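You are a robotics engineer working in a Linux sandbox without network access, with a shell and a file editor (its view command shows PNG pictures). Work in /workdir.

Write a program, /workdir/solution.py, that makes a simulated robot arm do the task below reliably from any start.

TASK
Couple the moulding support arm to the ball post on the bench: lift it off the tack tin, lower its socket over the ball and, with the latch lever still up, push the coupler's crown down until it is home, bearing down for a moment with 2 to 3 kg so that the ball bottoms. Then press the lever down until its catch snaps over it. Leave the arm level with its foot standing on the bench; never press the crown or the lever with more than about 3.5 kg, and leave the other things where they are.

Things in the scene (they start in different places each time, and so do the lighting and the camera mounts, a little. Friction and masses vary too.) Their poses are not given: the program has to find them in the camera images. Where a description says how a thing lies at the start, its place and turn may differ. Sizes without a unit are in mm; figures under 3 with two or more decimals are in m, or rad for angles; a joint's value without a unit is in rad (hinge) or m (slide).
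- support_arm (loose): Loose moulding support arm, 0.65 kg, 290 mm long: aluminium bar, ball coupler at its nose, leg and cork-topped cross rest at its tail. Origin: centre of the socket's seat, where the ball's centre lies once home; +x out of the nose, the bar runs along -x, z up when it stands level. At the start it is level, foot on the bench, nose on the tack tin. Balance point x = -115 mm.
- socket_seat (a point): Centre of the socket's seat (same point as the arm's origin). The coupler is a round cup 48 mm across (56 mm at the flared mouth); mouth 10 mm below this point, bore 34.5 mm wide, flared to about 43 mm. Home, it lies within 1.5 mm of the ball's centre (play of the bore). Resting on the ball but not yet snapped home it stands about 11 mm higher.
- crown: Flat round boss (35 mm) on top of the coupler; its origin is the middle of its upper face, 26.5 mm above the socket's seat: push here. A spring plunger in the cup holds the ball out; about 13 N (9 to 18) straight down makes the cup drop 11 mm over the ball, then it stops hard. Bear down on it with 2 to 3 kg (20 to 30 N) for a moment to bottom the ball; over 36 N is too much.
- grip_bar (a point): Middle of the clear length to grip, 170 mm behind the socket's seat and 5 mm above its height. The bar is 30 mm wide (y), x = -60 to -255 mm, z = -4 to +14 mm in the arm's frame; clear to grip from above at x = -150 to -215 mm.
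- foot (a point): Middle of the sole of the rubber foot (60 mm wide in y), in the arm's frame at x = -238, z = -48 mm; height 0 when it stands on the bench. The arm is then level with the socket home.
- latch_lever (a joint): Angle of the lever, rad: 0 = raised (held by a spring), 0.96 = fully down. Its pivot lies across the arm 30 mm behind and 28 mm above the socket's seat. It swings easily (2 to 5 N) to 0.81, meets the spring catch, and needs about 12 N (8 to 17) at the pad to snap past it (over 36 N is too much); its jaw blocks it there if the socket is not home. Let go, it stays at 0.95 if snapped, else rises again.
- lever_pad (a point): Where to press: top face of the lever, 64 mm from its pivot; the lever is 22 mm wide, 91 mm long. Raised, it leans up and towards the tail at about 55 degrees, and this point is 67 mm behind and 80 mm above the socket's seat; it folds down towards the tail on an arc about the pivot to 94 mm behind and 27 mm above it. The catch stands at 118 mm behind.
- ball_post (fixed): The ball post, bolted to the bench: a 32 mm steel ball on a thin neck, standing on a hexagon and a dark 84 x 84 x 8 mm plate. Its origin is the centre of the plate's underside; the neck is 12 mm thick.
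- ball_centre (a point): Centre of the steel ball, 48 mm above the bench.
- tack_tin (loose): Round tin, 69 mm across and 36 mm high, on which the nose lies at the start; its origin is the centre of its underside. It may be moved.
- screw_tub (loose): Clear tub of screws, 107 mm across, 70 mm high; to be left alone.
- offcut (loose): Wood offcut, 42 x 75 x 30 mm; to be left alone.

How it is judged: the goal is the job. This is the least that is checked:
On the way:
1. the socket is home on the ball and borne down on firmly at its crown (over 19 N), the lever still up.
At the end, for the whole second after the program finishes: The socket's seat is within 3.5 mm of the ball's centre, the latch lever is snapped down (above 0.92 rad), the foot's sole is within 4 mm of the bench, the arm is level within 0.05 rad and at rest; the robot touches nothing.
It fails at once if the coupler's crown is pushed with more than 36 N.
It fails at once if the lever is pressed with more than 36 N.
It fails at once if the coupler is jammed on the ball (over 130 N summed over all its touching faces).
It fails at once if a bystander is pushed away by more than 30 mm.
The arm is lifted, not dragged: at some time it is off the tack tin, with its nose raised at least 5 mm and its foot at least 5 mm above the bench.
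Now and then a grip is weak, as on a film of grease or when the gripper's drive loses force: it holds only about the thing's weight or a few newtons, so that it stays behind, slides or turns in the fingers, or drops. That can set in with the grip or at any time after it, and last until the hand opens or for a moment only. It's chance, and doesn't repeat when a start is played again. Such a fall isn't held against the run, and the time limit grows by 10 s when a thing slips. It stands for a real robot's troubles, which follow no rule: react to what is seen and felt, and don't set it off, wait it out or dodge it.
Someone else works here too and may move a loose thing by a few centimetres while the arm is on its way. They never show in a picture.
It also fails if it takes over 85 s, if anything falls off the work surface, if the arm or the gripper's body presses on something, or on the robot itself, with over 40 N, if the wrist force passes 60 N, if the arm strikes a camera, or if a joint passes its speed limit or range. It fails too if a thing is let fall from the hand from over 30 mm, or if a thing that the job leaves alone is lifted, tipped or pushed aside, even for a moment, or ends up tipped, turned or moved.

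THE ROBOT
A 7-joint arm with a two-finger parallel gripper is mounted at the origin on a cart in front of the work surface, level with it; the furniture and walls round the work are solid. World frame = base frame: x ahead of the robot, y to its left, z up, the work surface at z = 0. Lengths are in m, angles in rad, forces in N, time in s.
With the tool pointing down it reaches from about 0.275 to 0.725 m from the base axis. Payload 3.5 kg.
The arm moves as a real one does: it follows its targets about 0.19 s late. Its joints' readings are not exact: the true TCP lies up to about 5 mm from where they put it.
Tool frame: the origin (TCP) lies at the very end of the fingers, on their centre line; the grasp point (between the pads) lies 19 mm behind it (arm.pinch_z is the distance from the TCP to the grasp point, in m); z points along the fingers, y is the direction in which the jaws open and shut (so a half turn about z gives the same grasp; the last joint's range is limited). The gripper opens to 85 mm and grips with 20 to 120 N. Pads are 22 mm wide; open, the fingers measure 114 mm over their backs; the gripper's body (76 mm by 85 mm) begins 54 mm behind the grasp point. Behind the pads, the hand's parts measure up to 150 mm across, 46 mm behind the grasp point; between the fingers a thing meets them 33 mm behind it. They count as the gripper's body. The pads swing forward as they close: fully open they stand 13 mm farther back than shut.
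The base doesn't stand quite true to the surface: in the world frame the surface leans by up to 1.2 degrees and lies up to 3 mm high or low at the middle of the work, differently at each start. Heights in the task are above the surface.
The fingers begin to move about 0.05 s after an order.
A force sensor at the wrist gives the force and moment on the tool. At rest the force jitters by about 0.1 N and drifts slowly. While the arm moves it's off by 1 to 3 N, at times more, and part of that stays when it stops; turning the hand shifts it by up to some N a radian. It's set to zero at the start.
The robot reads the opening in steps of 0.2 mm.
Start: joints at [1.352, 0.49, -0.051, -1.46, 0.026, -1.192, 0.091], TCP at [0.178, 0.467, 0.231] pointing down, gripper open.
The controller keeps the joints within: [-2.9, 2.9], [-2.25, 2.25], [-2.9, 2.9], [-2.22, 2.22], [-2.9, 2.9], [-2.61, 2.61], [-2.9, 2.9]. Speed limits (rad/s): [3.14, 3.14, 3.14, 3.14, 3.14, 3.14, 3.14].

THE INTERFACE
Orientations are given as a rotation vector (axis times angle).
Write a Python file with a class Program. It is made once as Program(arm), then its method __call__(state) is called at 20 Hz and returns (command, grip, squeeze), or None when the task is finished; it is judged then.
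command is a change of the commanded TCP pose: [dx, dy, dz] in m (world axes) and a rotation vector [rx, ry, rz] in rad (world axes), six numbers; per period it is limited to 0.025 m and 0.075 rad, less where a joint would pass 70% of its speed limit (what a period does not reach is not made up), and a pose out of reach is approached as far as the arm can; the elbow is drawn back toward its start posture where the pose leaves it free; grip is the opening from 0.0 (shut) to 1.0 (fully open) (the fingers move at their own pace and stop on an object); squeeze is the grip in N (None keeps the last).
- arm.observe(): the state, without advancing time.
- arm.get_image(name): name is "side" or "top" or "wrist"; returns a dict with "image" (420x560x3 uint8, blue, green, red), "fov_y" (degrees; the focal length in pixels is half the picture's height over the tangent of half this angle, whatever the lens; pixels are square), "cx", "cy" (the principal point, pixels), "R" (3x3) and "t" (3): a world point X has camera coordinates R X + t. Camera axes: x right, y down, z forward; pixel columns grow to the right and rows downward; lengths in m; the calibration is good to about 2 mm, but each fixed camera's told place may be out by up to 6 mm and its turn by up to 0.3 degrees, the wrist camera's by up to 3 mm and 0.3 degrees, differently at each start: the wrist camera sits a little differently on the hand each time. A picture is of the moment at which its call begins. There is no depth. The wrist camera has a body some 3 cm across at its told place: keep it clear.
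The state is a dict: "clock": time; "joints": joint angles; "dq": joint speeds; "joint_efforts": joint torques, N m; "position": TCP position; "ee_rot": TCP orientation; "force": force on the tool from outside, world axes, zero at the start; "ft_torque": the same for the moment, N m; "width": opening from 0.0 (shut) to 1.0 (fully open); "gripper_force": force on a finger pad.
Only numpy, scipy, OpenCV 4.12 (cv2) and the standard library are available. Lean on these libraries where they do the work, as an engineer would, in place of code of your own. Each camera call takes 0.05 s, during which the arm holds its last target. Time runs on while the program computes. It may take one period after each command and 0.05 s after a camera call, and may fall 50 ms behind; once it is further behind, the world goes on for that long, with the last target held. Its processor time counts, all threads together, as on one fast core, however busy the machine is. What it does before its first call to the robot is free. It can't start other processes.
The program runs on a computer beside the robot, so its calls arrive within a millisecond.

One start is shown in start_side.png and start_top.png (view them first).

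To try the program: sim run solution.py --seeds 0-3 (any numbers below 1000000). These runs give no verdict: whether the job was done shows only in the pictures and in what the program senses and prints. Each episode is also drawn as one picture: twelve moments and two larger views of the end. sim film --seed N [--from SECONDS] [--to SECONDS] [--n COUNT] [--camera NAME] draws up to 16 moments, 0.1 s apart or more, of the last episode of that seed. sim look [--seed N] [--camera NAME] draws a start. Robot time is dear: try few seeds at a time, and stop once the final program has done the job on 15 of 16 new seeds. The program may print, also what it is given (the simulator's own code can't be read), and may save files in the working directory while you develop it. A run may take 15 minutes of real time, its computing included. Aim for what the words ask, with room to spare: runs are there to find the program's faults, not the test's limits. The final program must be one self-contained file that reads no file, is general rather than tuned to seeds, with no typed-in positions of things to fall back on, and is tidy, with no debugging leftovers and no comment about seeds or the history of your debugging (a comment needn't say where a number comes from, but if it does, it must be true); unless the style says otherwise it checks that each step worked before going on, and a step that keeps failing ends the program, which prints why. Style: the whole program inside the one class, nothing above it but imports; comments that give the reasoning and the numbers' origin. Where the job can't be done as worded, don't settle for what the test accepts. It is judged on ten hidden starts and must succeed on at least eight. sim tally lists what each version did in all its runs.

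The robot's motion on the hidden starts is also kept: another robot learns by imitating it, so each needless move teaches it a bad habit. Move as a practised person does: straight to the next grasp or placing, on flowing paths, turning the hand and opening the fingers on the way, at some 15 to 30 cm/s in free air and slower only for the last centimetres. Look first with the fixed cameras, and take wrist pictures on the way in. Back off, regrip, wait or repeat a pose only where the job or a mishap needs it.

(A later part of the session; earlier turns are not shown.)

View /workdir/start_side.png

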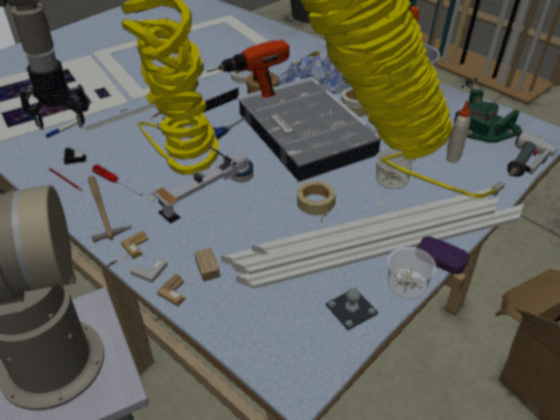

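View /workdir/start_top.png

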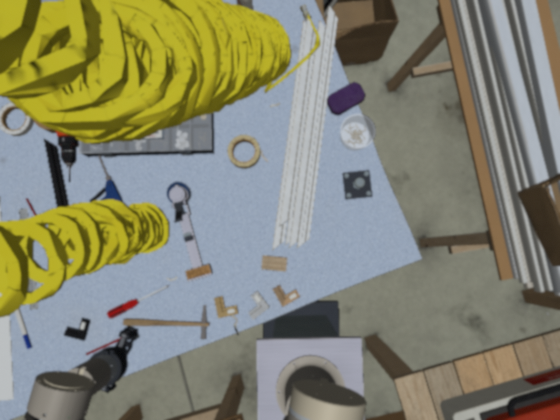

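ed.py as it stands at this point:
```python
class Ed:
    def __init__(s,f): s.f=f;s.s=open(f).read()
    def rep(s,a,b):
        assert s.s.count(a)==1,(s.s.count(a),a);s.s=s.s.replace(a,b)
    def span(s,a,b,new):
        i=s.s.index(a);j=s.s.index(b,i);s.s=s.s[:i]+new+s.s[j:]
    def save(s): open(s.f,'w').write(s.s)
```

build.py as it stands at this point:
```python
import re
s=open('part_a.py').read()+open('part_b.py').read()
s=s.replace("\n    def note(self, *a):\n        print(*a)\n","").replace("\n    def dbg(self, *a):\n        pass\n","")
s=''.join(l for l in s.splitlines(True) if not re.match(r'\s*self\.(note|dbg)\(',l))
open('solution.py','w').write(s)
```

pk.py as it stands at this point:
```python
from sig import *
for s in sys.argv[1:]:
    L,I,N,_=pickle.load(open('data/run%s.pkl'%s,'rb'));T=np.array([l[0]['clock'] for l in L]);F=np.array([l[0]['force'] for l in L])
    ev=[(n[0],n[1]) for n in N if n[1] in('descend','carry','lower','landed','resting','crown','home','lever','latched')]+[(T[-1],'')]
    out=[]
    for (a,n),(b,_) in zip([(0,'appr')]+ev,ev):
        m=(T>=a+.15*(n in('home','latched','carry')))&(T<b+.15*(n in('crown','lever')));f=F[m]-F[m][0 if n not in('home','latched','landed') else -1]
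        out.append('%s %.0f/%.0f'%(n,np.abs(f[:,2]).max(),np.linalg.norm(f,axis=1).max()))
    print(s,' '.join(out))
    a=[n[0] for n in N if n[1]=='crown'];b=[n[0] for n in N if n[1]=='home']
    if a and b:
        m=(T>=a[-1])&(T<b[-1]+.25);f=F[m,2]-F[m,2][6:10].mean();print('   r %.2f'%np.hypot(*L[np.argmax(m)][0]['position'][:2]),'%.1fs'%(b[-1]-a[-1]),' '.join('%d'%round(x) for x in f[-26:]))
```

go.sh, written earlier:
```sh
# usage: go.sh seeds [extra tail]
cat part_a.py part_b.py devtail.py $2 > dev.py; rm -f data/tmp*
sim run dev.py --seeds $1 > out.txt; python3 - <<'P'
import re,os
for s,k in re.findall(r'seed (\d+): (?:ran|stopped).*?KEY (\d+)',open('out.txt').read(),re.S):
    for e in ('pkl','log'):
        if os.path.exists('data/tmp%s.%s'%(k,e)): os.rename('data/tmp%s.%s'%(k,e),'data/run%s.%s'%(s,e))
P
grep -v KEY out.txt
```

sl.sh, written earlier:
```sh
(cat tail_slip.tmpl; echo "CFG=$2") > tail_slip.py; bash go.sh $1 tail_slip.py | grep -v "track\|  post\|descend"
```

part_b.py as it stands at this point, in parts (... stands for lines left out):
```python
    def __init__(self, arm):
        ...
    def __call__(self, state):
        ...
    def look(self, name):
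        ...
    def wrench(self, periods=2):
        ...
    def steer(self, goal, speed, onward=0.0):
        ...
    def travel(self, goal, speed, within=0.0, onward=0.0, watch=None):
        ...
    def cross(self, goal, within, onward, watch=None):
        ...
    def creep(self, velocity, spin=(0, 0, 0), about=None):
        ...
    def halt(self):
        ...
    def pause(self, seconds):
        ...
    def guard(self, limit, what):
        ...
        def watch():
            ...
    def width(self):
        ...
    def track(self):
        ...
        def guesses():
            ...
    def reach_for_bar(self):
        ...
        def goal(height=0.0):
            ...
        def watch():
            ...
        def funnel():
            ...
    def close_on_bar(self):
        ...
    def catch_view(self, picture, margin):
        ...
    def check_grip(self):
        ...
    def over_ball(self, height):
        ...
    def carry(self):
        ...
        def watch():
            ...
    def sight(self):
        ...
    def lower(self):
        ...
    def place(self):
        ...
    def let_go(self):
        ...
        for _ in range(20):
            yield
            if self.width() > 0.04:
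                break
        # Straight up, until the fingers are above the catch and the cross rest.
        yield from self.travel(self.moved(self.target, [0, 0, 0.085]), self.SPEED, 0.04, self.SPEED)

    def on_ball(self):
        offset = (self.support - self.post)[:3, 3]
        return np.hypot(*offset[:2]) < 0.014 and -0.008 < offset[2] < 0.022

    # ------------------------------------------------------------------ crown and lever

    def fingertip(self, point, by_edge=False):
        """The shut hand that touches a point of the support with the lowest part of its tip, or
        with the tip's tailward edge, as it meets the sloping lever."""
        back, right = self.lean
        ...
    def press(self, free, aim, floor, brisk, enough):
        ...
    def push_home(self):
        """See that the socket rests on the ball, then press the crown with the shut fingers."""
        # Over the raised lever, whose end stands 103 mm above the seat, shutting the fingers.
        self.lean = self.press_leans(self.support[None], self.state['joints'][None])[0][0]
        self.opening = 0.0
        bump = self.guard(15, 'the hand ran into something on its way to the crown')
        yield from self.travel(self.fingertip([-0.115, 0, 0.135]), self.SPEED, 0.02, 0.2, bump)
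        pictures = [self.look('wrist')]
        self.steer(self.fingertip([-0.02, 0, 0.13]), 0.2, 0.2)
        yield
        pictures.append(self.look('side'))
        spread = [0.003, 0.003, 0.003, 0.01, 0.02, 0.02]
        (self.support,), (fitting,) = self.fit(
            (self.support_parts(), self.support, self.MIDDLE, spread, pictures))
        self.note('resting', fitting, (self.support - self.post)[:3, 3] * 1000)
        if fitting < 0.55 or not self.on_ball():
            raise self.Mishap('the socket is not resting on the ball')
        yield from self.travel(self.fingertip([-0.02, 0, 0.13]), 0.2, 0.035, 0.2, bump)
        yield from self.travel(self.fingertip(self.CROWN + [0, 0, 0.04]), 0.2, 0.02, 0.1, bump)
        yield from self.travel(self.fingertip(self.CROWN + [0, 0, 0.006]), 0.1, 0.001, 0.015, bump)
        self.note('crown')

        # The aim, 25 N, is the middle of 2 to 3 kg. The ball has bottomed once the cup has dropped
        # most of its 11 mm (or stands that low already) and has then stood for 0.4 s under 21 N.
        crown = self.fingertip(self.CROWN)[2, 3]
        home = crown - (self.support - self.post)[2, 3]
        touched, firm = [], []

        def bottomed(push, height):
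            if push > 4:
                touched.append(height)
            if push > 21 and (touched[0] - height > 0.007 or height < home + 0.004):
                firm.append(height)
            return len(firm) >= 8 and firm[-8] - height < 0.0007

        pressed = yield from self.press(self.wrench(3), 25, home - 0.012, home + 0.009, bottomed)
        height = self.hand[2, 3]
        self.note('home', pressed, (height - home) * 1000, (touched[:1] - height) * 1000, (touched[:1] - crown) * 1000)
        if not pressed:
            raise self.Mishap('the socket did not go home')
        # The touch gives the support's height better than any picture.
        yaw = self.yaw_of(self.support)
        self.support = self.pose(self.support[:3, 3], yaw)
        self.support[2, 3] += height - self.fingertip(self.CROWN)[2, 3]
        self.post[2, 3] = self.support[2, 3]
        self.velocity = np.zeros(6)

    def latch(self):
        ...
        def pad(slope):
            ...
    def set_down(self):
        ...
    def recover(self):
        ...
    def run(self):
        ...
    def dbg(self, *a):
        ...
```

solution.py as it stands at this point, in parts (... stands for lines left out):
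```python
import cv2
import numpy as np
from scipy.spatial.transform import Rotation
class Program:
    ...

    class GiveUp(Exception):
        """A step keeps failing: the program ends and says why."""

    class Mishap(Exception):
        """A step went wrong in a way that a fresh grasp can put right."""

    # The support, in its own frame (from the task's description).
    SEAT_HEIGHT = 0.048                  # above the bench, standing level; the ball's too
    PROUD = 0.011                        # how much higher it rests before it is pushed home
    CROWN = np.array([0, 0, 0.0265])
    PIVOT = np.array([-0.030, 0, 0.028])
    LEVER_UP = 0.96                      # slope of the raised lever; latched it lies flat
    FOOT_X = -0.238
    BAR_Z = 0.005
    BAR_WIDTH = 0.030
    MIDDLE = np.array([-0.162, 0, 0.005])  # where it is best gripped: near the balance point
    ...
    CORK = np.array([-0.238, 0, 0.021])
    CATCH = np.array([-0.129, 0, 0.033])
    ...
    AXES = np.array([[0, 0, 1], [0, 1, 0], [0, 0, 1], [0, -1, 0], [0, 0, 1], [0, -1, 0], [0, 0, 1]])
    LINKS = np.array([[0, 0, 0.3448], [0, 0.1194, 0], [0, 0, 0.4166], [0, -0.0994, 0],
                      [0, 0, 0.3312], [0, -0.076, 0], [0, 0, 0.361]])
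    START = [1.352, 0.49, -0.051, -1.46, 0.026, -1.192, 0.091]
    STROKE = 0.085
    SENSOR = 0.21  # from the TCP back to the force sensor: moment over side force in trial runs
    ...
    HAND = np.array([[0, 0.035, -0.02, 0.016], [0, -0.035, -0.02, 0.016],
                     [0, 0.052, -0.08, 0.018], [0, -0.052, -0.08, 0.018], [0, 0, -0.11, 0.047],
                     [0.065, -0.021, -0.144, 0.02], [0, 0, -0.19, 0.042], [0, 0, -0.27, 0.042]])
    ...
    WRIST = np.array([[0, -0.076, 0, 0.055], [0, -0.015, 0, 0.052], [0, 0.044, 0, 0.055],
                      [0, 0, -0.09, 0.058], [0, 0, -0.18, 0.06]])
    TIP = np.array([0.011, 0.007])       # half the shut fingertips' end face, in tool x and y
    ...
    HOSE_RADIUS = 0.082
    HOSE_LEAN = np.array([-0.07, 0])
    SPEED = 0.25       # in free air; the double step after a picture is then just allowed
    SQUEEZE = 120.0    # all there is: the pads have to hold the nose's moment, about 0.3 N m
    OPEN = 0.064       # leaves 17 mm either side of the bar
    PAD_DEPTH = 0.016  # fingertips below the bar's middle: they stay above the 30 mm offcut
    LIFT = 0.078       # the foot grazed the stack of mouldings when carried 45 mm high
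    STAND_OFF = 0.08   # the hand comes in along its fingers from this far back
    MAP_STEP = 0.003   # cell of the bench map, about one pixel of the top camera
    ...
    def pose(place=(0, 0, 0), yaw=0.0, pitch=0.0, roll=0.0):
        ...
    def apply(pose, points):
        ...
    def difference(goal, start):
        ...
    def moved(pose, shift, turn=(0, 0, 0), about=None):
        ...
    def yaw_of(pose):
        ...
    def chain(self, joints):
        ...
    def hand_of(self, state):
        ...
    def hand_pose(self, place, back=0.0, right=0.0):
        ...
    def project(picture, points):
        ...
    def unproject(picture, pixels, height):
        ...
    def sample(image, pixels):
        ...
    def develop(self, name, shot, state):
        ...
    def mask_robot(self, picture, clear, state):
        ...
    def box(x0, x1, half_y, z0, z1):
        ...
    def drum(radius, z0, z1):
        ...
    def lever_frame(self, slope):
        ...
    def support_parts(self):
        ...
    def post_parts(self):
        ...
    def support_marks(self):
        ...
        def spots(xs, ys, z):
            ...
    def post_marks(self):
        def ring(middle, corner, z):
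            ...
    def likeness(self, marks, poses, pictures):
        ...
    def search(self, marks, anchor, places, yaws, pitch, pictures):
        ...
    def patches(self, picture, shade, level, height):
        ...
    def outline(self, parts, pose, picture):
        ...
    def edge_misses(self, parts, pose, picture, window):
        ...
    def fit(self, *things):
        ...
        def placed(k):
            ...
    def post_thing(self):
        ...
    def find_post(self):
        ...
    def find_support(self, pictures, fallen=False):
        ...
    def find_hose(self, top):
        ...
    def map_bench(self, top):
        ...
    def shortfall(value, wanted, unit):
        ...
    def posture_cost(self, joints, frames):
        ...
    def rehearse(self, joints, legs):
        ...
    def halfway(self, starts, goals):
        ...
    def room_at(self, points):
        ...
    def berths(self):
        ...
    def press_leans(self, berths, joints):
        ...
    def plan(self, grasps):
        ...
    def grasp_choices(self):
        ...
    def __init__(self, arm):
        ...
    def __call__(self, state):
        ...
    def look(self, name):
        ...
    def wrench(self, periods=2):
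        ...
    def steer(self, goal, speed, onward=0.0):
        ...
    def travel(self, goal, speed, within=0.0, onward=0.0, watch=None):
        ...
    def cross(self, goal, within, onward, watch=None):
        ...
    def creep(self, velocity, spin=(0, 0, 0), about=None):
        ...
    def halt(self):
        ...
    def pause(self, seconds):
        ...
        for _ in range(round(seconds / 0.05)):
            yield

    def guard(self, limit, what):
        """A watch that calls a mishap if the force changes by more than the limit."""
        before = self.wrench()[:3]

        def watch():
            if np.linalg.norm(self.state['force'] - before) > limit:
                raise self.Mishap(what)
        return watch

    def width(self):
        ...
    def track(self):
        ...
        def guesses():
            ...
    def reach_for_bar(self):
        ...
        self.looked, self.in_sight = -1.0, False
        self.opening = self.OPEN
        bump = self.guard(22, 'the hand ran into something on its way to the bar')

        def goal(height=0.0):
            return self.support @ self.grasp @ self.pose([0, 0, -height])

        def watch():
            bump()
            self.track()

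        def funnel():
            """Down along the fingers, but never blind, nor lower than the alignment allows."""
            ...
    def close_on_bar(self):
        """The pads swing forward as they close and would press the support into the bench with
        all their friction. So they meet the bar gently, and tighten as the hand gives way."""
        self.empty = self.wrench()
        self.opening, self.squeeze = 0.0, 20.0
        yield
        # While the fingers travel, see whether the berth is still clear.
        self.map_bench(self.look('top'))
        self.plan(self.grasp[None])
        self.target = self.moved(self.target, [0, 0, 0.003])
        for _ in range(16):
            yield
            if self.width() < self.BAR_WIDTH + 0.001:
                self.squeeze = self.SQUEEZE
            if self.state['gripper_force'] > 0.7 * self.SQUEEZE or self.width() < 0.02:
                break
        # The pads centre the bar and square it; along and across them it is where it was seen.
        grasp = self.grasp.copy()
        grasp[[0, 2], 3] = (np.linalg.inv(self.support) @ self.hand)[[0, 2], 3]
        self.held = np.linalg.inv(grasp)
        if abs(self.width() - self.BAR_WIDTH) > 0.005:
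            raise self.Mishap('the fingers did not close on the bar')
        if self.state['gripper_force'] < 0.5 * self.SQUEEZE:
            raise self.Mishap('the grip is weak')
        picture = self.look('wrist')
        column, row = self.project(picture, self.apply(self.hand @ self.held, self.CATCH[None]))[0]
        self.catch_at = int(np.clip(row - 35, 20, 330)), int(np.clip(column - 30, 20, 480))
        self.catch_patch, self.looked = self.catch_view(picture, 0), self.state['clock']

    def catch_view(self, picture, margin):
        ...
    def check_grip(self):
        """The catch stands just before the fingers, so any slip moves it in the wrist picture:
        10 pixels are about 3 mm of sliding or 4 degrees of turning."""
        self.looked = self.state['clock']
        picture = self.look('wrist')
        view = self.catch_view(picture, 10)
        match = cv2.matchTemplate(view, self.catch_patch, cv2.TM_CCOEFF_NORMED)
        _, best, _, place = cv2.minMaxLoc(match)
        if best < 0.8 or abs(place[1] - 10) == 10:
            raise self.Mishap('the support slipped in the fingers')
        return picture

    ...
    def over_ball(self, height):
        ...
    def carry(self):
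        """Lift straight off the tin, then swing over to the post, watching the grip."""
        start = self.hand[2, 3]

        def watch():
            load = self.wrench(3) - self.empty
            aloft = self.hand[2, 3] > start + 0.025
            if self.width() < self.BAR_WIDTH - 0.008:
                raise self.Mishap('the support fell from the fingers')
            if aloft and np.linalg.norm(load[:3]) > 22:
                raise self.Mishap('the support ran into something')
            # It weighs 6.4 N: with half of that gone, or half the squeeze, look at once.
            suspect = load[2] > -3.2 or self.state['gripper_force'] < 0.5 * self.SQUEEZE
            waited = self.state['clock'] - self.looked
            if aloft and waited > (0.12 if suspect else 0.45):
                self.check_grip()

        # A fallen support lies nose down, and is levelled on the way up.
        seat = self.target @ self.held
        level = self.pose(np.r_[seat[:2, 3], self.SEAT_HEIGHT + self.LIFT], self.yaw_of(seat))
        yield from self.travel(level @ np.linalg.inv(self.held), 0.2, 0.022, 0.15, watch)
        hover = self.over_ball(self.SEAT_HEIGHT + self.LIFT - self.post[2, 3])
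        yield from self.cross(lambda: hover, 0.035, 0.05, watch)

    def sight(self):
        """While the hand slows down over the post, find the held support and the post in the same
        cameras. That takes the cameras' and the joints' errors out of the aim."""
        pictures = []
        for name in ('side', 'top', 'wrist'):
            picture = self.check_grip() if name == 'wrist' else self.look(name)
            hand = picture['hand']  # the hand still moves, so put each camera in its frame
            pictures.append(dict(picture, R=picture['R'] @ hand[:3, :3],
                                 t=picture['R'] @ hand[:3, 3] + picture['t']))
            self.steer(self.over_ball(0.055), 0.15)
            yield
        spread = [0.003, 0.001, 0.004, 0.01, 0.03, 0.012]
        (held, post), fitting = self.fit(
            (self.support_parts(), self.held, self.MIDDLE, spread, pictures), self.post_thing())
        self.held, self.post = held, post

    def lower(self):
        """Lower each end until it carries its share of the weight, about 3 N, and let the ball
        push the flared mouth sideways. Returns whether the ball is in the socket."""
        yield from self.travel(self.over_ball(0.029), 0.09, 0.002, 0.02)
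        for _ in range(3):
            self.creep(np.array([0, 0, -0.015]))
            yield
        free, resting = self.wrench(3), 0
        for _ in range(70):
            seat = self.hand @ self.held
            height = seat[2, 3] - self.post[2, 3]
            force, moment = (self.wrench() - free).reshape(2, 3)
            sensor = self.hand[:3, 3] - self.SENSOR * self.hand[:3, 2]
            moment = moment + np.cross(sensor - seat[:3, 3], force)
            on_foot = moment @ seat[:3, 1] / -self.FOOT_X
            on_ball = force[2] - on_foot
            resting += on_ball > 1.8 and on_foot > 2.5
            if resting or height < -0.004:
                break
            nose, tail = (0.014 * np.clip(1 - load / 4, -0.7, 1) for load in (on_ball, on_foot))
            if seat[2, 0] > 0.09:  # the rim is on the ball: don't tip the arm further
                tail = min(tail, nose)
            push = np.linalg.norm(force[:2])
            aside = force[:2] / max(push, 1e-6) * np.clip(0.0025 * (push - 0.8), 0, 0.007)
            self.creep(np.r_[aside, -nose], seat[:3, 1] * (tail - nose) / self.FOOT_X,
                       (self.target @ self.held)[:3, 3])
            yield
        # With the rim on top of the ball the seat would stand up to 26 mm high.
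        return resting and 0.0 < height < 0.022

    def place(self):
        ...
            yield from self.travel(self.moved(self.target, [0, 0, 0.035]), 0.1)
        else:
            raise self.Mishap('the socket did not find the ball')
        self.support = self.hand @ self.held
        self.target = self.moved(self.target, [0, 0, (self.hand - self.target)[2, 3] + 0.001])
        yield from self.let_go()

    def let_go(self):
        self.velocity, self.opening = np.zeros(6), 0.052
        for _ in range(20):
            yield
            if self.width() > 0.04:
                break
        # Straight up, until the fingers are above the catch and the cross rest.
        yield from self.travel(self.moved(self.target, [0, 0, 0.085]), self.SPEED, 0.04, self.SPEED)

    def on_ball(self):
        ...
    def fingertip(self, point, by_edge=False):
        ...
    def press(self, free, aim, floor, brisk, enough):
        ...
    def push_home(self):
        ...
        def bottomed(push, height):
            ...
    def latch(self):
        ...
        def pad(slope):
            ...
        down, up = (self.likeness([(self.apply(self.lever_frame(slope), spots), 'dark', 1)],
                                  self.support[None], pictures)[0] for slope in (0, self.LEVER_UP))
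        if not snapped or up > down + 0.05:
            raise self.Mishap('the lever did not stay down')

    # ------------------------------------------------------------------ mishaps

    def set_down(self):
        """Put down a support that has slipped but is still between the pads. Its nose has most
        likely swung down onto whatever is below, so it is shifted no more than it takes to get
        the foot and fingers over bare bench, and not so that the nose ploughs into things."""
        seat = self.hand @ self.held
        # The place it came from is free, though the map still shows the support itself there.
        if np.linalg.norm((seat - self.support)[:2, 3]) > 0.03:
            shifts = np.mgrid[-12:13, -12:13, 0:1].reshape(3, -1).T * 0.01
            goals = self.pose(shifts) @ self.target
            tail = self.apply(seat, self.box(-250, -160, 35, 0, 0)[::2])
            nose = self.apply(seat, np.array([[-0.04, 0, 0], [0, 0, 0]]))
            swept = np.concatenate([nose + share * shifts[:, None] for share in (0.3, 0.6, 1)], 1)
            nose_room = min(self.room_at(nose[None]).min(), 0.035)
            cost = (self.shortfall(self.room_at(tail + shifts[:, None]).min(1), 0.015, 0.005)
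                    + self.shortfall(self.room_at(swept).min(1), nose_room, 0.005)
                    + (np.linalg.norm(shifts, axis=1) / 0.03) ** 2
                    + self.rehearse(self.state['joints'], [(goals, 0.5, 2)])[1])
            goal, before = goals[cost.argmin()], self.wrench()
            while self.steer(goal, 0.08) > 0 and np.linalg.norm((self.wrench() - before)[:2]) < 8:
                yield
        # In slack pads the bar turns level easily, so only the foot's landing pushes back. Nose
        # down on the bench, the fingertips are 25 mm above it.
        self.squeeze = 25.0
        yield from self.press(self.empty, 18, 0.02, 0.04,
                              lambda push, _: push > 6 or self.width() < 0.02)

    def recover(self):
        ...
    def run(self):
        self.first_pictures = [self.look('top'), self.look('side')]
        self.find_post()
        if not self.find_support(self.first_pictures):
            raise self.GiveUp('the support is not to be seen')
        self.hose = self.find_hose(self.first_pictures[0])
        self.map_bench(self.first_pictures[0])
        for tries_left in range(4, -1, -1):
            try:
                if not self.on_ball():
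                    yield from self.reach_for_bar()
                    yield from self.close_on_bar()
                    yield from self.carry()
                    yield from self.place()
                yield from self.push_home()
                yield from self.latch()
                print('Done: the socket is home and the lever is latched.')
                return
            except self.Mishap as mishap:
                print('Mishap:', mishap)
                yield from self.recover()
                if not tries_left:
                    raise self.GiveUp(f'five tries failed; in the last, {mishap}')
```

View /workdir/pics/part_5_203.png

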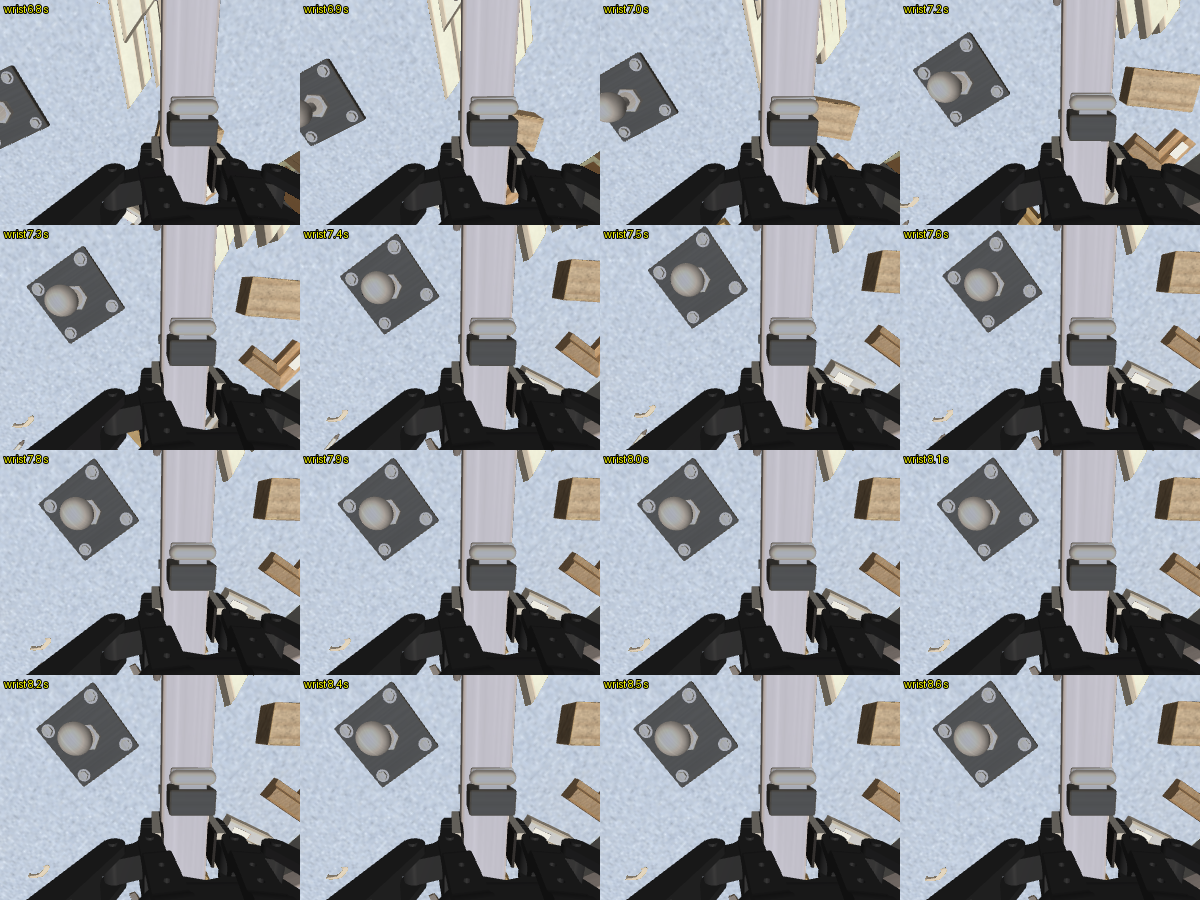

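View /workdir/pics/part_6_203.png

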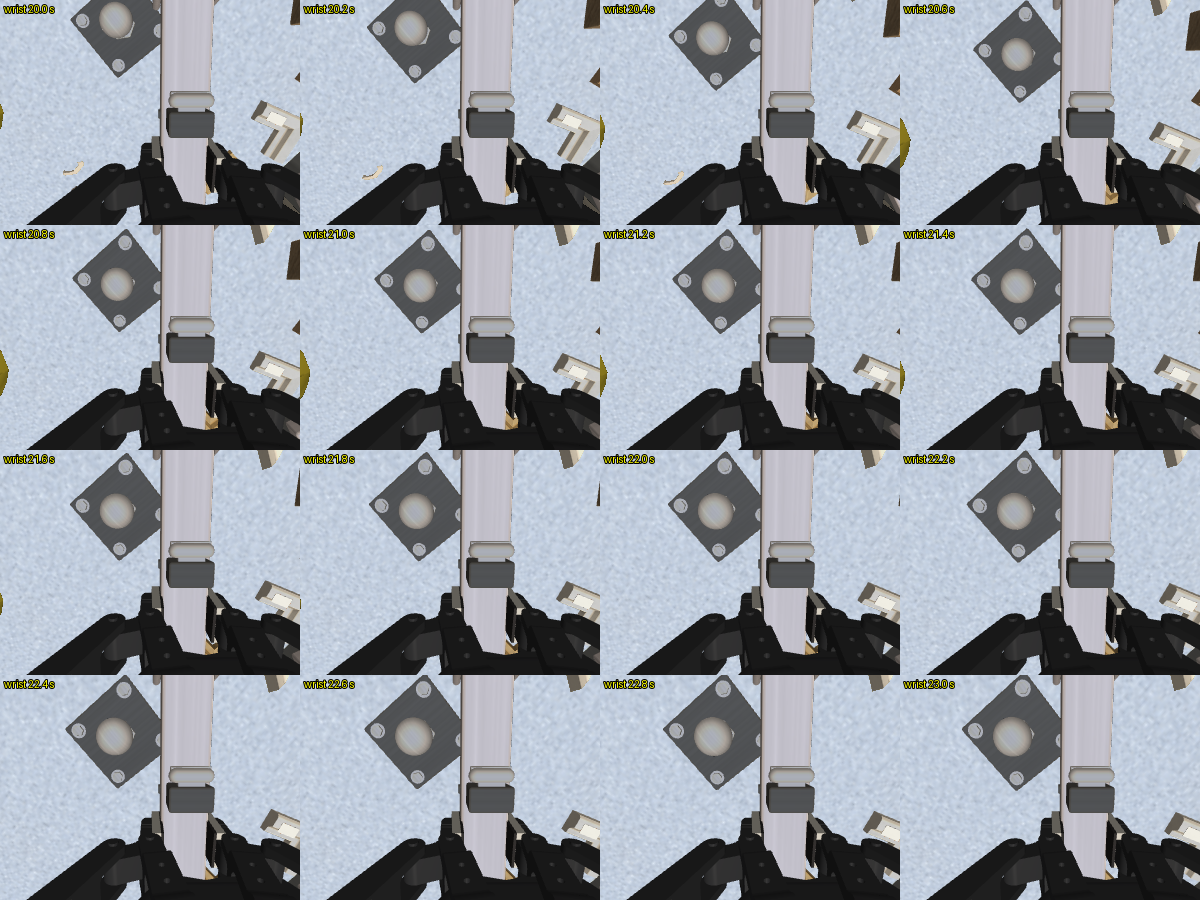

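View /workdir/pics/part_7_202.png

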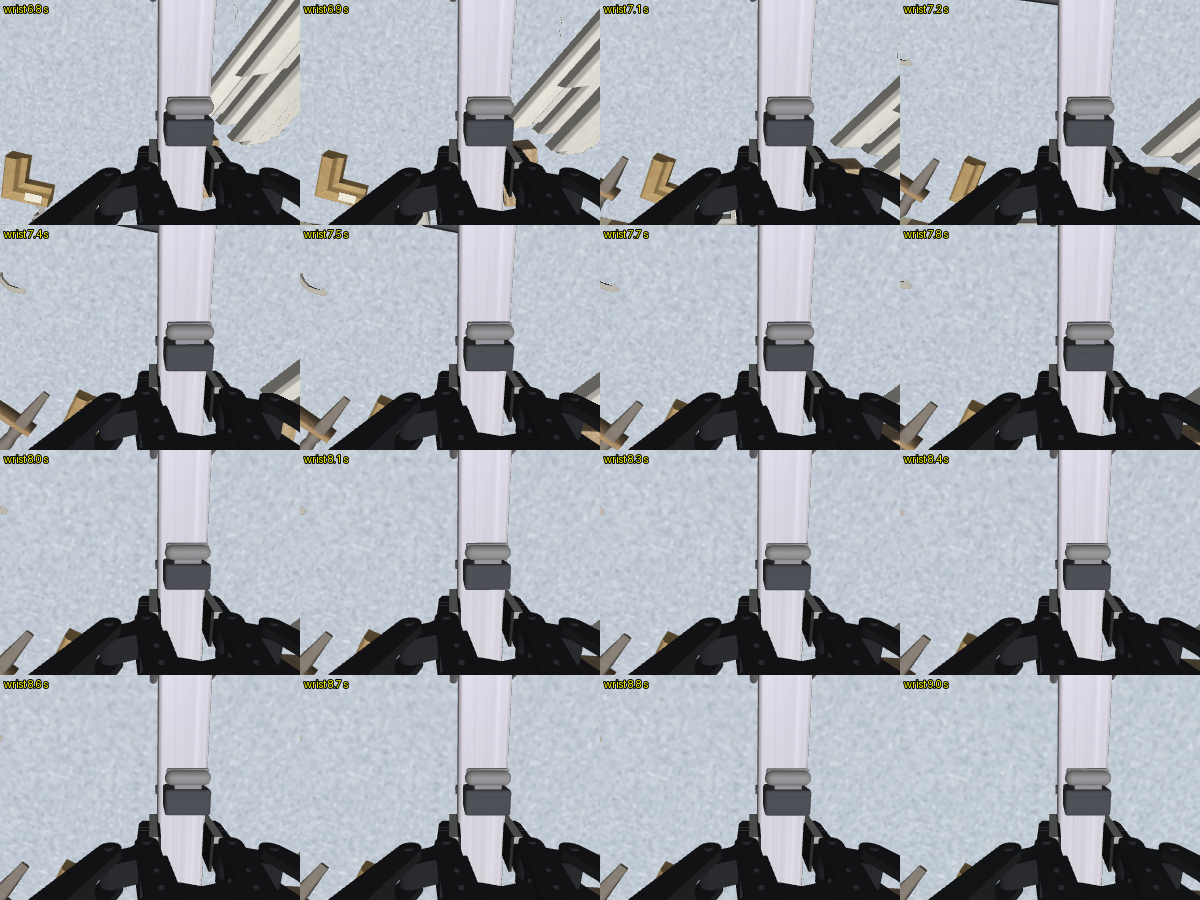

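```bash
cd /workdir && cat > ts.py <<'E'
import pickle,numpy as np,time,sys
from solution import Program
np.set_printoptions(precision=1,suppress=True,linewidth=200)
P=Program(None)
for s in sys.argv[1:]:
    L,I,N,_=pickle.load(open('data/run%s.pkl'%s,'rb'))
    G=[n for n in N if n[1]=='grip']
    for name,shot,st,sup,held in I:
        g=[n for n in G if abs(n[0]-st['clock']-.05)<.03]
        if name!='wrist' or held is None or not g: continue
        pic=P.develop(name,shot,st);pads=(np.linalg.inv(held)@[0,0,-P.PAD_DEPTH,1])[:3]
        out=[]
        for p0 in (0,0.12):
            t=time.time();was=pic['hand']@held
            (seat,),(f,)=P.fit((P.support_parts(),was@P.moved(np.eye(4),[0,0,0],[0,p0,0],pads),pads,[0.001,0.0005,0.004,0.005,0.1,0.005],[pic]))
            d=np.linalg.inv(was)@seat
            out+=['%.2f'%f,(P.apply(d,pads[None])[0]-pads)*1000,'pitch %.0f'%(-d[2,0]*1000),'%.0fms |'%((time.time()-t)*1000)]
        print(s,'%.2f'%st['clock'],'%.2f'%g[0][2],g[0][3],*out)
E
python3 ts.py 19 5 12 3 1 22 13 0
```

```text
19 4.20 0.97 [-3 -7] 1.00 [ 0.   0.1 -0.3] pitch 70 16ms | 1.00 [0.  0.1 0.1] pitch 78 13ms |
19 4.55 0.97 [-3 -7] 1.00 [ 0.   0.1 -0.1] pitch 73 13ms | 1.00 [-0.   0.1  0.2] pitch 80 12ms |
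19 5.00 0.97 [-3 -7] 1.00 [ 0.   0.1 -0.1] pitch 73 11ms | 1.00 [0.  0.1 0.3] pitch 80 11ms |
19 5.45 0.97 [-3 -7] 0.98 [ 0.   0.1 -0.1] pitch 73 14ms | 1.00 [0.  0.1 0.3] pitch 80 12ms |
19 5.80 0.97 [-3 -7] 1.00 [ 0.   0.1 -0.1] pitch 73 13ms | 1.00 [-0.   0.1  0.3] pitch 80 11ms |
5 3.69 0.78 [-10  10] 0.98 [ -0.5  -0.1 -22.4] pitch 61 13ms | 0.79 [ -2.1  -0.1 -19. ] pitch 125 12ms |
5 6.84 0.94 [-8  2] 0.96 [ -1.2  -0.1 -17.4] pitch 91 12ms | 0.93 [ -3.1  -0.1 -15.6] pitch 181 12ms |
5 9.44 1.00 [ 0 -1] 1.00 [-0.1 -0.1  0.3] pitch 16 13ms | 1.00 [-0.1 -0.1  0.7] pitch 23 12ms |
5 9.94 1.00 [ 0 -1] 1.00 [-0.1 -0.1  0.3] pitch 16 13ms | 1.00 [-0.1 -0.1  0.7] pitch 23 13ms |
5 10.44 1.00 [ 0 -1] 1.00 [-0.1 -0.1  0.2] pitch 16 14ms | 1.00 [-0.1 -0.1  0.6] pitch 22 11ms |
5 10.94 1.00 [ 0 -1] 0.93 [-0.1 -0.1  0.7] pitch 17 12ms | 0.87 [-0.2 -0.1  1.3] pitch 29 13ms |
5 11.44 1.00 [ 0 -1] 1.00 [-0.2 -0.1  0.5] pitch 19 8ms | 1.00 [-0.1 -0.1  0.8] pitch 24 12ms |
12 3.95 1.00 [ 0 -1] 0.90 [ 0.   0.  -0.5] pitch 1 8ms | 1.00 [-0.3  0.   1.6] pitch 74 7ms |
12 4.40 1.00 [ 0 -1] 0.90 [ 0.   0.  -0.5] pitch 1 8ms | 0.96 [-0.3  0.   1.6] pitch 74 7ms |
12 4.55 1.00 [ 0 -1] 0.88 [ 0.  0. -0.] pitch 6 7ms | 0.98 [-0.3  0.   1.9] pitch 73 7ms |
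12 4.70 0.20 [-10 -10] 1.00 [ 0.2  0.  -2.9] pitch 337 7ms | 0.96 [ 1.3  0.1 -7.8] pitch 20 7ms |
12 13.88 0.75 [ -5 -10] 0.88 [ -0.5   0.  -10.4] pitch 116 7ms | 0.93 [-1.6  0.  -6.9] pitch 220 7ms |
12 19.23 1.00 [ 0 -1] 0.75 [ 0.   0.  -0.4] pitch 5 7ms | 0.78 [-0.2  0.   0.4] pitch 41 7ms |
12 19.73 1.00 [ 0 -1] 0.78 [ 0.   0.  -0.6] pitch 3 7ms | 0.80 [-0.2  0.   0.3] pitch 40 7ms |
12 20.12 1.00 [ 0 -1] 0.78 [ 0.   0.  -0.7] pitch 2 7ms | 0.80 [-0.2  0.   0.3] pitch 39 7ms |
3 3.60 1.00 [ 0 -1] 1.00 [-0.2 -0.   0.9] pitch 35 9ms | 1.00 [-0.1 -0.   1.4] pitch 46 9ms |
3 4.10 1.00 [ 0 -1] 1.00 [-0.2 -0.   0.9] pitch 35 9ms | 1.00 [-0.1 -0.   1.4] pitch 46 9ms |
3 4.55 1.00 [ 0 -1] 0.89 [-0.2 -0.   1.9] pitch 40 9ms | 0.89 [-0.1 -0.   2.4] pitch 54 8ms |
3 4.75 1.00 [ 0 -1] 1.00 [-0.2 -0.   1.2] pitch 36 9ms | 1.00 [-0.1 -0.   1.6] pitch 48 8ms |
3 4.90 0.41 [-10 -10] 0.67 [ -0.3   0.5 -14.1] pitch 154 9ms | 0.31 [ -3.1   0.1 -20.1] pitch 301 8ms |
3 9.94 0.99 [ 0 -2] 0.97 [-0.  -0.  -0.5] pitch 10 8ms | 0.78 [-0.2 -0.   0.1] pitch 41 10ms |
3 10.44 0.98 [ 0 -2] 1.00 [-0.1 -0.  -0.7] pitch 11 9ms | 0.75 [-0.3 -0.   0. ] pitch 41 8ms |
3 10.84 0.98 [ 0 -2] 1.00 [-0.1 -0.  -0.7] pitch 11 8ms | 0.75 [-0.2 -0.   0.1] pitch 42 10ms |
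1 3.69 1.00 [ 0 -1] 0.60 [ 0.   0.2 -0. ] pitch 9 7ms | 0.65 [-0.1  0.2  1.1] pitch 46 7ms |
1 4.14 1.00 [ 0 -1] 0.60 [ 0.   0.2 -0. ] pitch 9 7ms | 0.65 [-0.1  0.2  1.1] pitch 46 7ms |
1 4.59 1.00 [ 0 -1] 0.60 [0.1 0.2 0. ] pitch 10 7ms | 0.65 [-0.1  0.2  1.1] pitch 48 7ms |
1 5.24 0.99 [ 0 -1] 0.60 [0.1 0.2 0.1] pitch 10 7ms | 0.65 [-0.1  0.2  1.1] pitch 46 6ms |
22 3.48 0.99 [0 0] 0.98 [-0.2 -0.   0.7] pitch 28 7ms | 0.98 [-0.2 -0.   0.9] pitch 39 7ms |
22 3.98 0.99 [0 0] 0.98 [-0.2 -0.   0.7] pitch 28 7ms | 0.98 [-0.2 -0.   0.9] pitch 37 6ms |
22 4.47 0.99 [0 0] 0.98 [-0.2 -0.   0.8] pitch 27 7ms | 0.98 [-0.2 -0.   0.9] pitch 37 7ms |
22 4.92 0.99 [ 0 -1] 0.98 [-0.2 -0.   0.7] pitch 27 8ms | 0.81 [0.6 0.3 8.9] pitch -46 8ms |
22 5.38 0.99 [ 0 -1] 0.98 [-0.2 -0.   0.9] pitch 28 9ms | 0.98 [-0.2 -0.   0.9] pitch 37 7ms |
22 5.88 0.99 [0 0] 0.98 [-0.2 -0.   0.8] pitch 26 9ms | 0.98 [-0.2 -0.   0.8] pitch 36 7ms |
13 4.06 0.99 [0 0] 1.00 [-0.1 -0.2  0.2] pitch 1 8ms | 1.00 [-0.1 -0.1  0.6] pitch 10 7ms |
13 4.51 0.99 [ 0 -1] 1.00 [-0.1 -0.2  0.2] pitch 1 7ms | 1.00 [-0.1 -0.1  0.5] pitch 9 7ms |
13 4.96 0.99 [0 0] 1.00 [-0.1 -0.2  0.2] pitch 1 7ms | 1.00 [-0.1 -0.1  0.5] pitch 10 7ms |
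13 5.46 0.99 [0 0] 1.00 [-0.1 -0.1 -0. ] pitch -1 7ms | 1.00 [-0.1 -0.1  0.4] pitch 8 7ms |
13 5.96 0.99 [0 0] 1.00 [-0.1 -0.1  0. ] pitch -0 7ms | 1.00 [-0.1 -0.1  0.4] pitch 9 6ms |
13 6.26 0.99 [0 0] 1.00 [-0.1 -0.1  0.1] pitch -0 7ms | 1.00 [-0.1 -0.1  0.5] pitch 9 6ms |
0 5.03 1.00 [ 0 -1] 1.00 [-0.2 -0.1  1. ] pitch 37 8ms | 1.00 [-0.1 -0.1  1.4] pitch 49 7ms |
0 5.53 1.00 [ 0 -1] 1.00 [-0.2 -0.1  0.9] pitch 37 7ms | 1.00 [-0.1 -0.1  1.4] pitch 48 7ms |
0 6.03 1.00 [ 0 -1] 1.00 [-0.2 -0.1  0.8] pitch 37 7ms | 1.00 [-0.1 -0.1  1.2] pitch 48 7ms |
0 6.53 0.99 [ 0 -1] 1.00 [-0.2 -0.1  0.9] pitch 37 7ms | 1.00 [-0.1 -0.1  1.3] pitch 47 7ms |
0 6.97 0.99 [ 0 -1] 1.00 [-0.2 -0.1  0.9] pitch 37 7ms | 1.00 [-0.1 -0.1  1.3] pitch 48 6ms |
```

```bash
cd /workdir && cp part_a.py part_a.v24 && cp part_b.py part_b.v24 && cat > e14.py <<'E'
from ed import Ed
e=Ed('part_a.py')
e.rep('''    # The support, in its own frame (from''','''    class Slip(Mishap):
        """The support has moved in the fingers, but may still be firmly held."""

    # The support, in its own frame (from''')
e.save()
e=Ed('part_b.py')
e.rep('''        picture = self.look('wrist')
        column, row = self.project(picture, self.apply(self.hand @ self.held, self.CATCH[None]))[0]
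''','''        self.gripped_at = self.hand[2, 3]
        self.mark_catch(self.look('wrist'))

    def mark_catch(self, picture):
        """Keep the patch of the wrist picture round the catch, for check_grip()."""
        column, row = self.project(picture, self.apply(self.hand @ self.held, self.CATCH[None]))[0]
''')
e.rep('''        """The catch stands just before the fingers, so any slip moves it in the wrist picture:
        10 pixels are about 3 mm of sliding or 4 degrees of turning."""''','''        """The catch stands just before the fingers, so a slip shows in the wrist picture: held
        firmly it matches its patch to 0.98, and 10 pixels are about 5 degrees of turning."""''')
e.rep('''        if best < 0.8 or abs(place[1] - 10) == 10:
            raise self.Mishap(''','''        if best < 0.9 or abs(place[1] - 10) == 10:
            raise self.Slip(''')
e.rep('''        start = self.hand[2, 3]

        def watch():''','''        def watch():''')
e.rep("self.hand[2, 3] > start + 0.025","self.hand[2, 3] > self.gripped_at + 0.025")
e.rep("# A fallen support lies nose down, and is levelled on the way up.","# A support that has fallen or slipped is nose down, and is levelled on the way up.")
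e.span("    def sight(self):","    def lower(self):",'''    def fit_held(self, pictures, guess):
        """Find the held support and the post in the same cameras, which takes the cameras' and
        the joints' errors out of the aim. Returns the fit's quality and the two poses."""
        # The hand may move between pictures, so put each camera in the hand's frame.
        pictures = [dict(picture, R=picture['R'] @ picture['hand'][:3, :3],
                         t=picture['R'] @ picture['hand'][:3, 3] + picture['t'])
                    for picture in pictures]
        spread = [0.003, 0.001, 0.004, 0.01, 0.03, 0.012]
        (held, post), (fitting, _) = self.fit(
            (self.support_parts(), guess, self.MIDDLE, spread, pictures), self.post_thing())
        return fitting, held, post

    def sight(self):
        """Take aim while the hand slows down over the post."""
        pictures = []
        for name in ('side', 'top', 'wrist'):
            pictures.append(self.check_grip() if name == 'wrist' else self.look(name))
            self.steer(self.over_ball(0.055), 0.15)
            yield
        fitting, held, post = self.fit_held(pictures, self.held)
        self.note('sight', fitting, self.difference(held, self.held) * 1000, (post - self.post)[:3, 3] * 1000)
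        if fitting < 0.6:
            raise self.Slip('the support does not hang as it was gripped')
        self.held, self.post = held, post

''')
e.rep('''    def let_go(self):
''','''    def bring_to_ball(self):
        """Carry and place; up to two small slips on the way need no fresh grasp."""
        for slips_left in (2, 1, 0):
            try:
                yield from self.carry()
                yield from self.place()
                return
            except self.Slip:
                if not slips_left or not (yield from self.still_firm()):
                    raise
                print('The support tipped a little in the fingers; allowing for that.')

    def let_go(self):
''')
e.rep('''                    yield from self.carry()
                    yield from self.place()
                yield from self.push''','''                    yield from self.bring_to_ball()
                yield from self.push''')
e.rep('''    def set_down(self):
''','''    def still_firm(self):
        """Stop and see how a slipped support hangs. It can be carried on if it has only tipped
        about the pads, by no more than 0.2 rad, which leaves its nose above the ball and the
        things on the bench, and if the hand is free to lean that much further."""
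        self.halt()
        yield from self.pause(0.25)
        if self.state['gripper_force'] < 0.8 * self.SQUEEZE or self.width() < 0.02:
            return False
        pictures = [self.look(name) for name in ('side', 'top', 'wrist')]
        pads, = self.apply(np.linalg.inv(self.held), np.array([[0, 0, -self.PAD_DEPTH]]))
        fitting, held, _ = max(
            (self.fit_held(pictures, self.held @ self.moved(np.eye(4), 0, [0, tip, 0], pads))
             for tip in np.arange(0, 0.3, 0.05)), key=lambda found: found[0])
        tipped = -(self.grasp @ held)[2, 0]
        slid = np.linalg.norm(self.apply(held - self.held, pads[None]))
        goal = self.over_ball(self.PROUD)
        goals = np.array([goal, goal @ self.held @ np.linalg.inv(held)])
        _, (cost, new_cost) = self.rehearse(self.state['joints'], [(goals, 2.5, 6)])
        self.note('firm?', fitting, tipped, slid, cost, new_cost)
        if fitting < 0.7 or tipped > 0.2 or slid > 0.008 or new_cost > cost + 8:
            return False
        self.held = held
        self.mark_catch(pictures[2])
        return True

    def set_down(self):
''')
e.save()
E
python3 e14.py; python3 build.py; python3 -m pyflakes solution.py
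cat > ts2.py <<'E'
import pickle,numpy as np,time,sys
from solution import Program
np.set_printoptions(precision=1,suppress=True,linewidth=200)
P=Program(None)
for s in sys.argv[1:]:
    L,I,N,_=pickle.load(open('data/run%s.pkl'%s,'rb'))
    P.first_pictures=[P.develop(*I[k][:3]) for k in (0,1)];P.find_post()
    t=[n[0] for n in N if n[1]=='sight'][-1]
    J=[i for i in I if t-.35<i[2]['clock']<t][-3:];pics=[P.develop(*i[:3]) for i in J]
    f0,true,_=P.fit_held(pics,J[0][4]);pads=P.apply(np.linalg.inv(true),np.array([[0,0,-P.PAD_DEPTH]]))[0]
    out=[]
    for th in (0.03,0.08,0.125,0.17,0.22):
        old=true@P.moved(np.eye(4),[0,0,0.002],[0,-th,0],pads);t=time.time()
        f,h,_=max((P.fit_held(pics,old@P.moved(np.eye(4),0,[0,tip,0],pads)) for tip in np.arange(0,.3,.05)),key=lambda x:x[0])
        t=time.time()-t
        f1,h1,_=P.fit_held(pics,old)
        out.append('%.2f e%4.0f (1:%.2f e%4.0f)'%(f,-(np.linalg.inv(true)@h)[2,0]*1000,f1,-(np.linalg.inv(true)@h1)[2,0]*1000))
    print(s,[i[0] for i in J][0],'%.2f'%f0,' | '.join(out),'%.0fms'%(t*1000))
E
OMP_NUM_THREADS=1 python3 ts2.py 19 5 12 3 1 22 13 0 10 17 9
```

```text
19 side 0.89 0.92 e   9 (1:0.91 e  -1) | 0.92 e   9 (1:0.90 e  -3) | 0.91 e   0 (1:0.89 e  -6) | 0.91 e   0 (1:0.90 e  -9) | 0.92 e -15 (1:0.92 e -15) 237ms
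5 side 0.97 0.96 e   1 (1:0.96 e  -2) | 0.96 e  -6 (1:0.96 e  -6) | 0.97 e   3 (1:0.95 e  -9) | 0.97 e  -1 (1:0.96 e -10) | 0.97 e -14 (1:0.97 e -14) 271ms
12 side 0.76 0.83 e  24 (1:0.76 e  -7) | 0.83 e  24 (1:0.77 e -22) | 0.80 e  27 (1:0.77 e -29) | 0.79 e  14 (1:0.63 e -57) | 0.78 e -29 (1:0.59 e -85) 271ms
3 side 0.89 0.91 e   4 (1:0.89 e  -3) | 0.91 e   4 (1:0.87 e -14) | 0.94 e   6 (1:0.84 e -17) | 0.92 e   1 (1:0.65 e -25) | 0.92 e   1 (1:0.77 e -28) 168ms
1 side 0.97 0.98 e   8 (1:0.97 e  -3) | 0.98 e   8 (1:0.97 e  -5) | 0.98 e  -5 (1:0.96 e  -7) | 0.97 e  -1 (1:0.96 e -12) | 0.97 e  -1 (1:0.96 e -16) 194ms
22 side 0.84 0.88 e  19 (1:0.87 e  -1) | 0.89 e  -4 (1:0.89 e  -4) | 0.91 e  -4 (1:0.88 e  -9) | 0.89 e   0 (1:0.82 e -16) | 0.89 e   0 (1:0.80 e -26) 162ms
13 side 0.89 0.93 e  15 (1:0.91 e  -5) | 0.93 e  15 (1:0.91 e  -8) | 0.93 e   5 (1:0.91 e -10) | 0.93 e  -0 (1:0.86 e -13) | 0.93 e  -0 (1:0.84 e -16) 226ms
0 side 0.90 0.91 e   8 (1:0.86 e  -1) | 0.91 e   8 (1:0.87 e -13) | 0.91 e  17 (1:0.88 e -25) | 0.89 e  16 (1:0.87 e -41) | 0.88 e   2 (1:0.79 e -58) 177ms
10 side 0.94 0.95 e  -2 (1:0.95 e  -2) | 0.95 e  -2 (1:0.81 e  -5) | 0.95 e   1 (1:0.76 e  -9) | 0.96 e   1 (1:0.78 e -15) | 0.96 e   1 (1:0.77 e -63) 219ms
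17 side 0.88 0.89 e  11 (1:0.88 e  -4) | 0.89 e  11 (1:0.88 e -13) | 0.90 e  14 (1:0.83 e -36) | 0.87 e -11 (1:0.69 e -66) | 0.87 e -11 (1:0.68 e -50) 282ms
9 side 0.79 0.83 e   3 (1:0.83 e   3) | 0.83 e   3 (1:0.81 e  -4) | 0.84 e  10 (1:0.76 e -12) | 0.83 e  10 (1:0.76 e -18) | 0.83 e  10 (1:0.76 e -29) 265ms
```

```bash
cd /workdir && cat > e15.py <<'E'
from ed import Ed
e=Ed('part_b.py')
e.rep("for tip in np.arange(0, 0.3, 0.05))","for tip in (0.05, 0.15))")
e.rep('''        self.mark_catch(pictures[2])
''','''        self.mark_catch(pictures[2])
        self.looked -= 0.25  # check again soon, in case the grip is still weak
''')
e.save()
E
python3 e15.py; bash go.sh 203 | grep -v "track\|  post"; bash sl.sh 202 "('carry',0.6,0.15,29.8)"
```

```text
seed 203: ran (22.27 s, 0.12 s of it while the program computed)
  peaks (forces smoothed over 0.04 s; joint_speed as a share of its limit): {'wrist_N': 25.27, 'joint_speed': 0.29}
  printed:
    0.10 post 0.419 0.946
    0.17 support 1.482 0.887 [ 0.626 -0.197  0.045] [-0.002 -0.006  0.   ]
    0.17 plan 0.968 -0.162 0.000 -36.010
    3.32 descend
    3.58 plan 0.920 -0.162 0.000 -36.010
    4.58 plan 0.963 -0.162 0.000 -36.010
    4.83 closed 27.897 [-0.422 -0.165 -1.752] [-0.05   0.03  -3.205  0.078  0.077 -0.005]
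    5.22 carry
    5.33 grip 0.998 [ 0 -1] [ 0.417 -1.045 -5.45  -0.045  0.264  0.014]
    5.83 grip 0.998 [ 0 -1] [-0.005  0.034 -4.746 -0.074  0.321  0.004]
    6.33 grip 0.998 [ 0 -1] [ 0.013  1.077 -5.063  0.003  0.31   0.015]
    6.83 grip 0.998 [ 0 -1] [ 0.614  0.207 -6.067  0.027  0.343  0.019]
    7.33 grip 0.998 [ 0 -1] [ 1.201  0.428 -5.965  0.083  0.33   0.022]
    7.92 grip 0.998 [ 0 -1] [ 1.094  1.487 -4.733  0.267  0.321  0.062]
    7.97 sight 0.926 [-0.216  0.635  0.126  3.626 -4.664  5.038] [-0.459 -5.208 -3.227]
    8.32 lower
    10.12 landed 1 [ 1.252 -0.351 14.882] 0.052
    11.07 resting 0.948 [ 3.091 -0.175 18.215]
    12.18 crown
    16.52 home True 4.686 [14.844] [1.315]
    18.12 lever
    20.12 latched True -1.022
    20.98 lever seen 0.536 0.005
    Done: the socket is home and the lever is latched.
seed 203 drawn, picture: /workdir/pics/film_94_203.png
1 run
seed 202: ran (30.91 s, 0.71 s of it while the program computed)
  peaks (forces smoothed over 0.04 s; joint_speed as a share of its limit): {'wrist_N': 25.63, 'joint_speed': 0.29}
  printed:
    0.10 post 0.345 1.000
    0.20 support 1.378 0.911 [ 0.638 -0.187  0.04 ] [-0.107  0.003  0.007]
    0.29 plan 4.581 -0.162 0.000 39.860
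    3.35 plan 4.617 -0.162 0.000 36.860
    4.45 plan 4.557 -0.162 0.000 39.860
    4.70 closed 27.716 [-0.306  0.627 -2.266] [ 0.202 -1.351 -2.912 -0.135  0.062 -0.047]
    5.10 carry
    5.20 grip 0.999 [ 0 -1] [ 0.903  0.253 -7.082  0.059  0.298  0.018]
    5.70 grip 0.999 [ 0 -1] [-0.314  0.138 -6.419 -0.06   0.455 -0.016]
    5.90 grip 0.999 [ 0 -1] [ 0.566 -0.245 -5.3   -0.209  0.258 -0.024]
    6.35 grip -0.341 [ 10 -10] [ 0.035  0.881 -7.834 -0.065  0.365  0.007]
    6.75 firm? 0.592 0.278 0.007 0.000 3.233
    Mishap: the support slipped in the fingers
    7.05 set down [-0.01  0.03  0.  ]
    10.75 down 0.063 [-2.281  8.541  6.118  1.872 -0.176  0.64 ]
    12.62 support 0.778 0.564 [0.574 0.138 0.028] [ 0.448  0.138 -0.023]
    12.72 support 0.793 0.522 [0.573 0.137 0.023] [ 0.448  0.176 -0.025]
    12.83 support 0.796 0.560 [0.573 0.138 0.024] [ 0.449  0.164 -0.022]
    12.96 support 0.918 0.824 [0.567 0.136 0.013] [0.444 0.274 0.007]
    13.01 plan 2.432 -0.162 0.000 42.559
    14.76 plan 2.426 -0.162 0.000 42.559
    15.01 closed 27.716 [-0.228  0.252 -2.056] [ 1.626  0.568  2.688 -0.009 -0.099  0.008]
    15.46 carry
    15.56 grip 0.996 [ 0 -1] [ 0.871 -0.301 -5.055 -0.095  0.218  0.008]
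    16.06 grip 0.987 [ 0 -1] [-0.559 -1.427 -4.44  -0.392  0.561 -0.029]
    16.51 grip 0.989 [ 0 -1] [ 0.156  2.053 -4.381 -0.183  0.596  0.04 ]
    16.56 sight 0.941 [ 0.783  0.475  1.161  0.876 -7.634  7.102] [-1.293 -3.247 -2.065]
    16.91 lower
    18.81 landed 1 [ 1.509  1.086 10.017] 0.032
    19.91 resting 0.890 [ 2.251  1.632 14.303]
    21.01 crown
    25.16 home True 0.478 [10.24] [-3.586]
    26.76 lever
    28.76 latched True -0.674
    29.61 lever seen 0.325 0.122
    Done: the socket is home and the lever is latched.
seed 202 drawn, picture: /workdir/pics/film_95_202.png
1 run
```

```bash
cd /workdir && cat > e16.py <<'E'
from ed import Ed
e=Ed('part_b.py')
e.rep('''    def on_ball(self):
        offset = (self.support - self.post)[:3, 3]
        return np.hypot(*offset[:2]) < 0.014 and -0.008 < offset[2] < 0.022
''','''    def on_ball(self):
        """Within 14 mm sideways the ball is inside the flared mouth; the height is less sure."""
        offset = (self.support - self.post)[:3, 3]
        return np.hypot(*offset[:2]) < 0.014 and -0.008 < offset[2] < 0.027
''')
e.rep('''        pressed = yield from self.press(self.wrench(3), 25, home - 0.012, home + 0.009, bottomed)
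''','''        brisk = max(home, crown - self.PROUD) + 0.009
        pressed = yield from self.press(self.wrench(3), 25, home - 0.012, brisk, bottomed)
''')
e.rep("and has then stood for 0.4 s under 21 N.","and then stands for 0.4 s at over 21 N.")
e.save()
E
python3 e16.py; bash sl.sh 204 "('carry',0.7,0.1,29.85)"; python3 pk.py 204
```

```text
seed 204: ran (11.87 s, 0.78 s of it while the program computed)
  peaks (forces smoothed over 0.04 s; joint_speed as a share of its limit): {'wrist_N': 8.41, 'joint_speed': 0.25}
  printed:
    0.10 post 0.406 1.000
    0.19 support 1.334 0.955 [ 0.631 -0.163  0.041] [-0.275  0.002  0.003]
    0.24 plan 0.497 -0.162 3.000 -37.788
    4.29 plan 0.511 -0.162 3.000 -37.788
    4.54 closed 27.897 [-0.211  0.257 -1.986] [ 0.546 -0.513 -3.518 -0.114  0.057 -0.022]
    4.94 carry
    5.04 grip 0.999 [ 0 -1] [ 0.243  0.564 -6.241  0.086  0.322 -0.   ]
    5.49 grip 0.999 [ 0 -1] [ 0.248  0.242 -6.06   0.052  0.315 -0.01 ]
    5.79 grip 0.999 [ 0 -1] [ 0.281  0.946 -4.883  0.145  0.222  0.019]
    5.94 grip 0.035 [10 10] [ 1.233  0.845  0.043  0.004 -0.008  0.003]
    Mishap: the support slipped in the fingers
    8.14 support 0.557 0.199 [0.519 0.002 0.036] [-0.266  0.012 -0.029]
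    8.28 support 0.471 0.175 [0.518 0.001 0.028] [-0.29   0.054 -0.176]
    8.37 support 0.237 0.151 [ 0.516  0.05  -0.007] [-0.084  0.16   0.028]
    8.46 support 0.208 0.163 [ 0.493  0.043 -0.023] [-0.025  0.404  0.111]
    10.26 support 0.311 0.222 [ 0.508 -0.004  0.059] [-0.315 -0.135 -0.002]
    10.39 support 0.397 0.253 [ 0.416 -0.123  0.022] [-0.989  0.083  0.007]
    10.48 support 0.345 0.256 [ 0.421 -0.104 -0.01 ] [-0.911  0.209 -0.038]
    10.57 support 0.252 0.221 [ 0.41  -0.112 -0.002] [-0.945  0.203  0.05 ]
    Stopped: the support is not to be seen standing upright
seed 204 drawn, picture: /workdir/pics/film_96_204.png
1 run
204 appr 2/2 descend 10/10 carry 7/7
```

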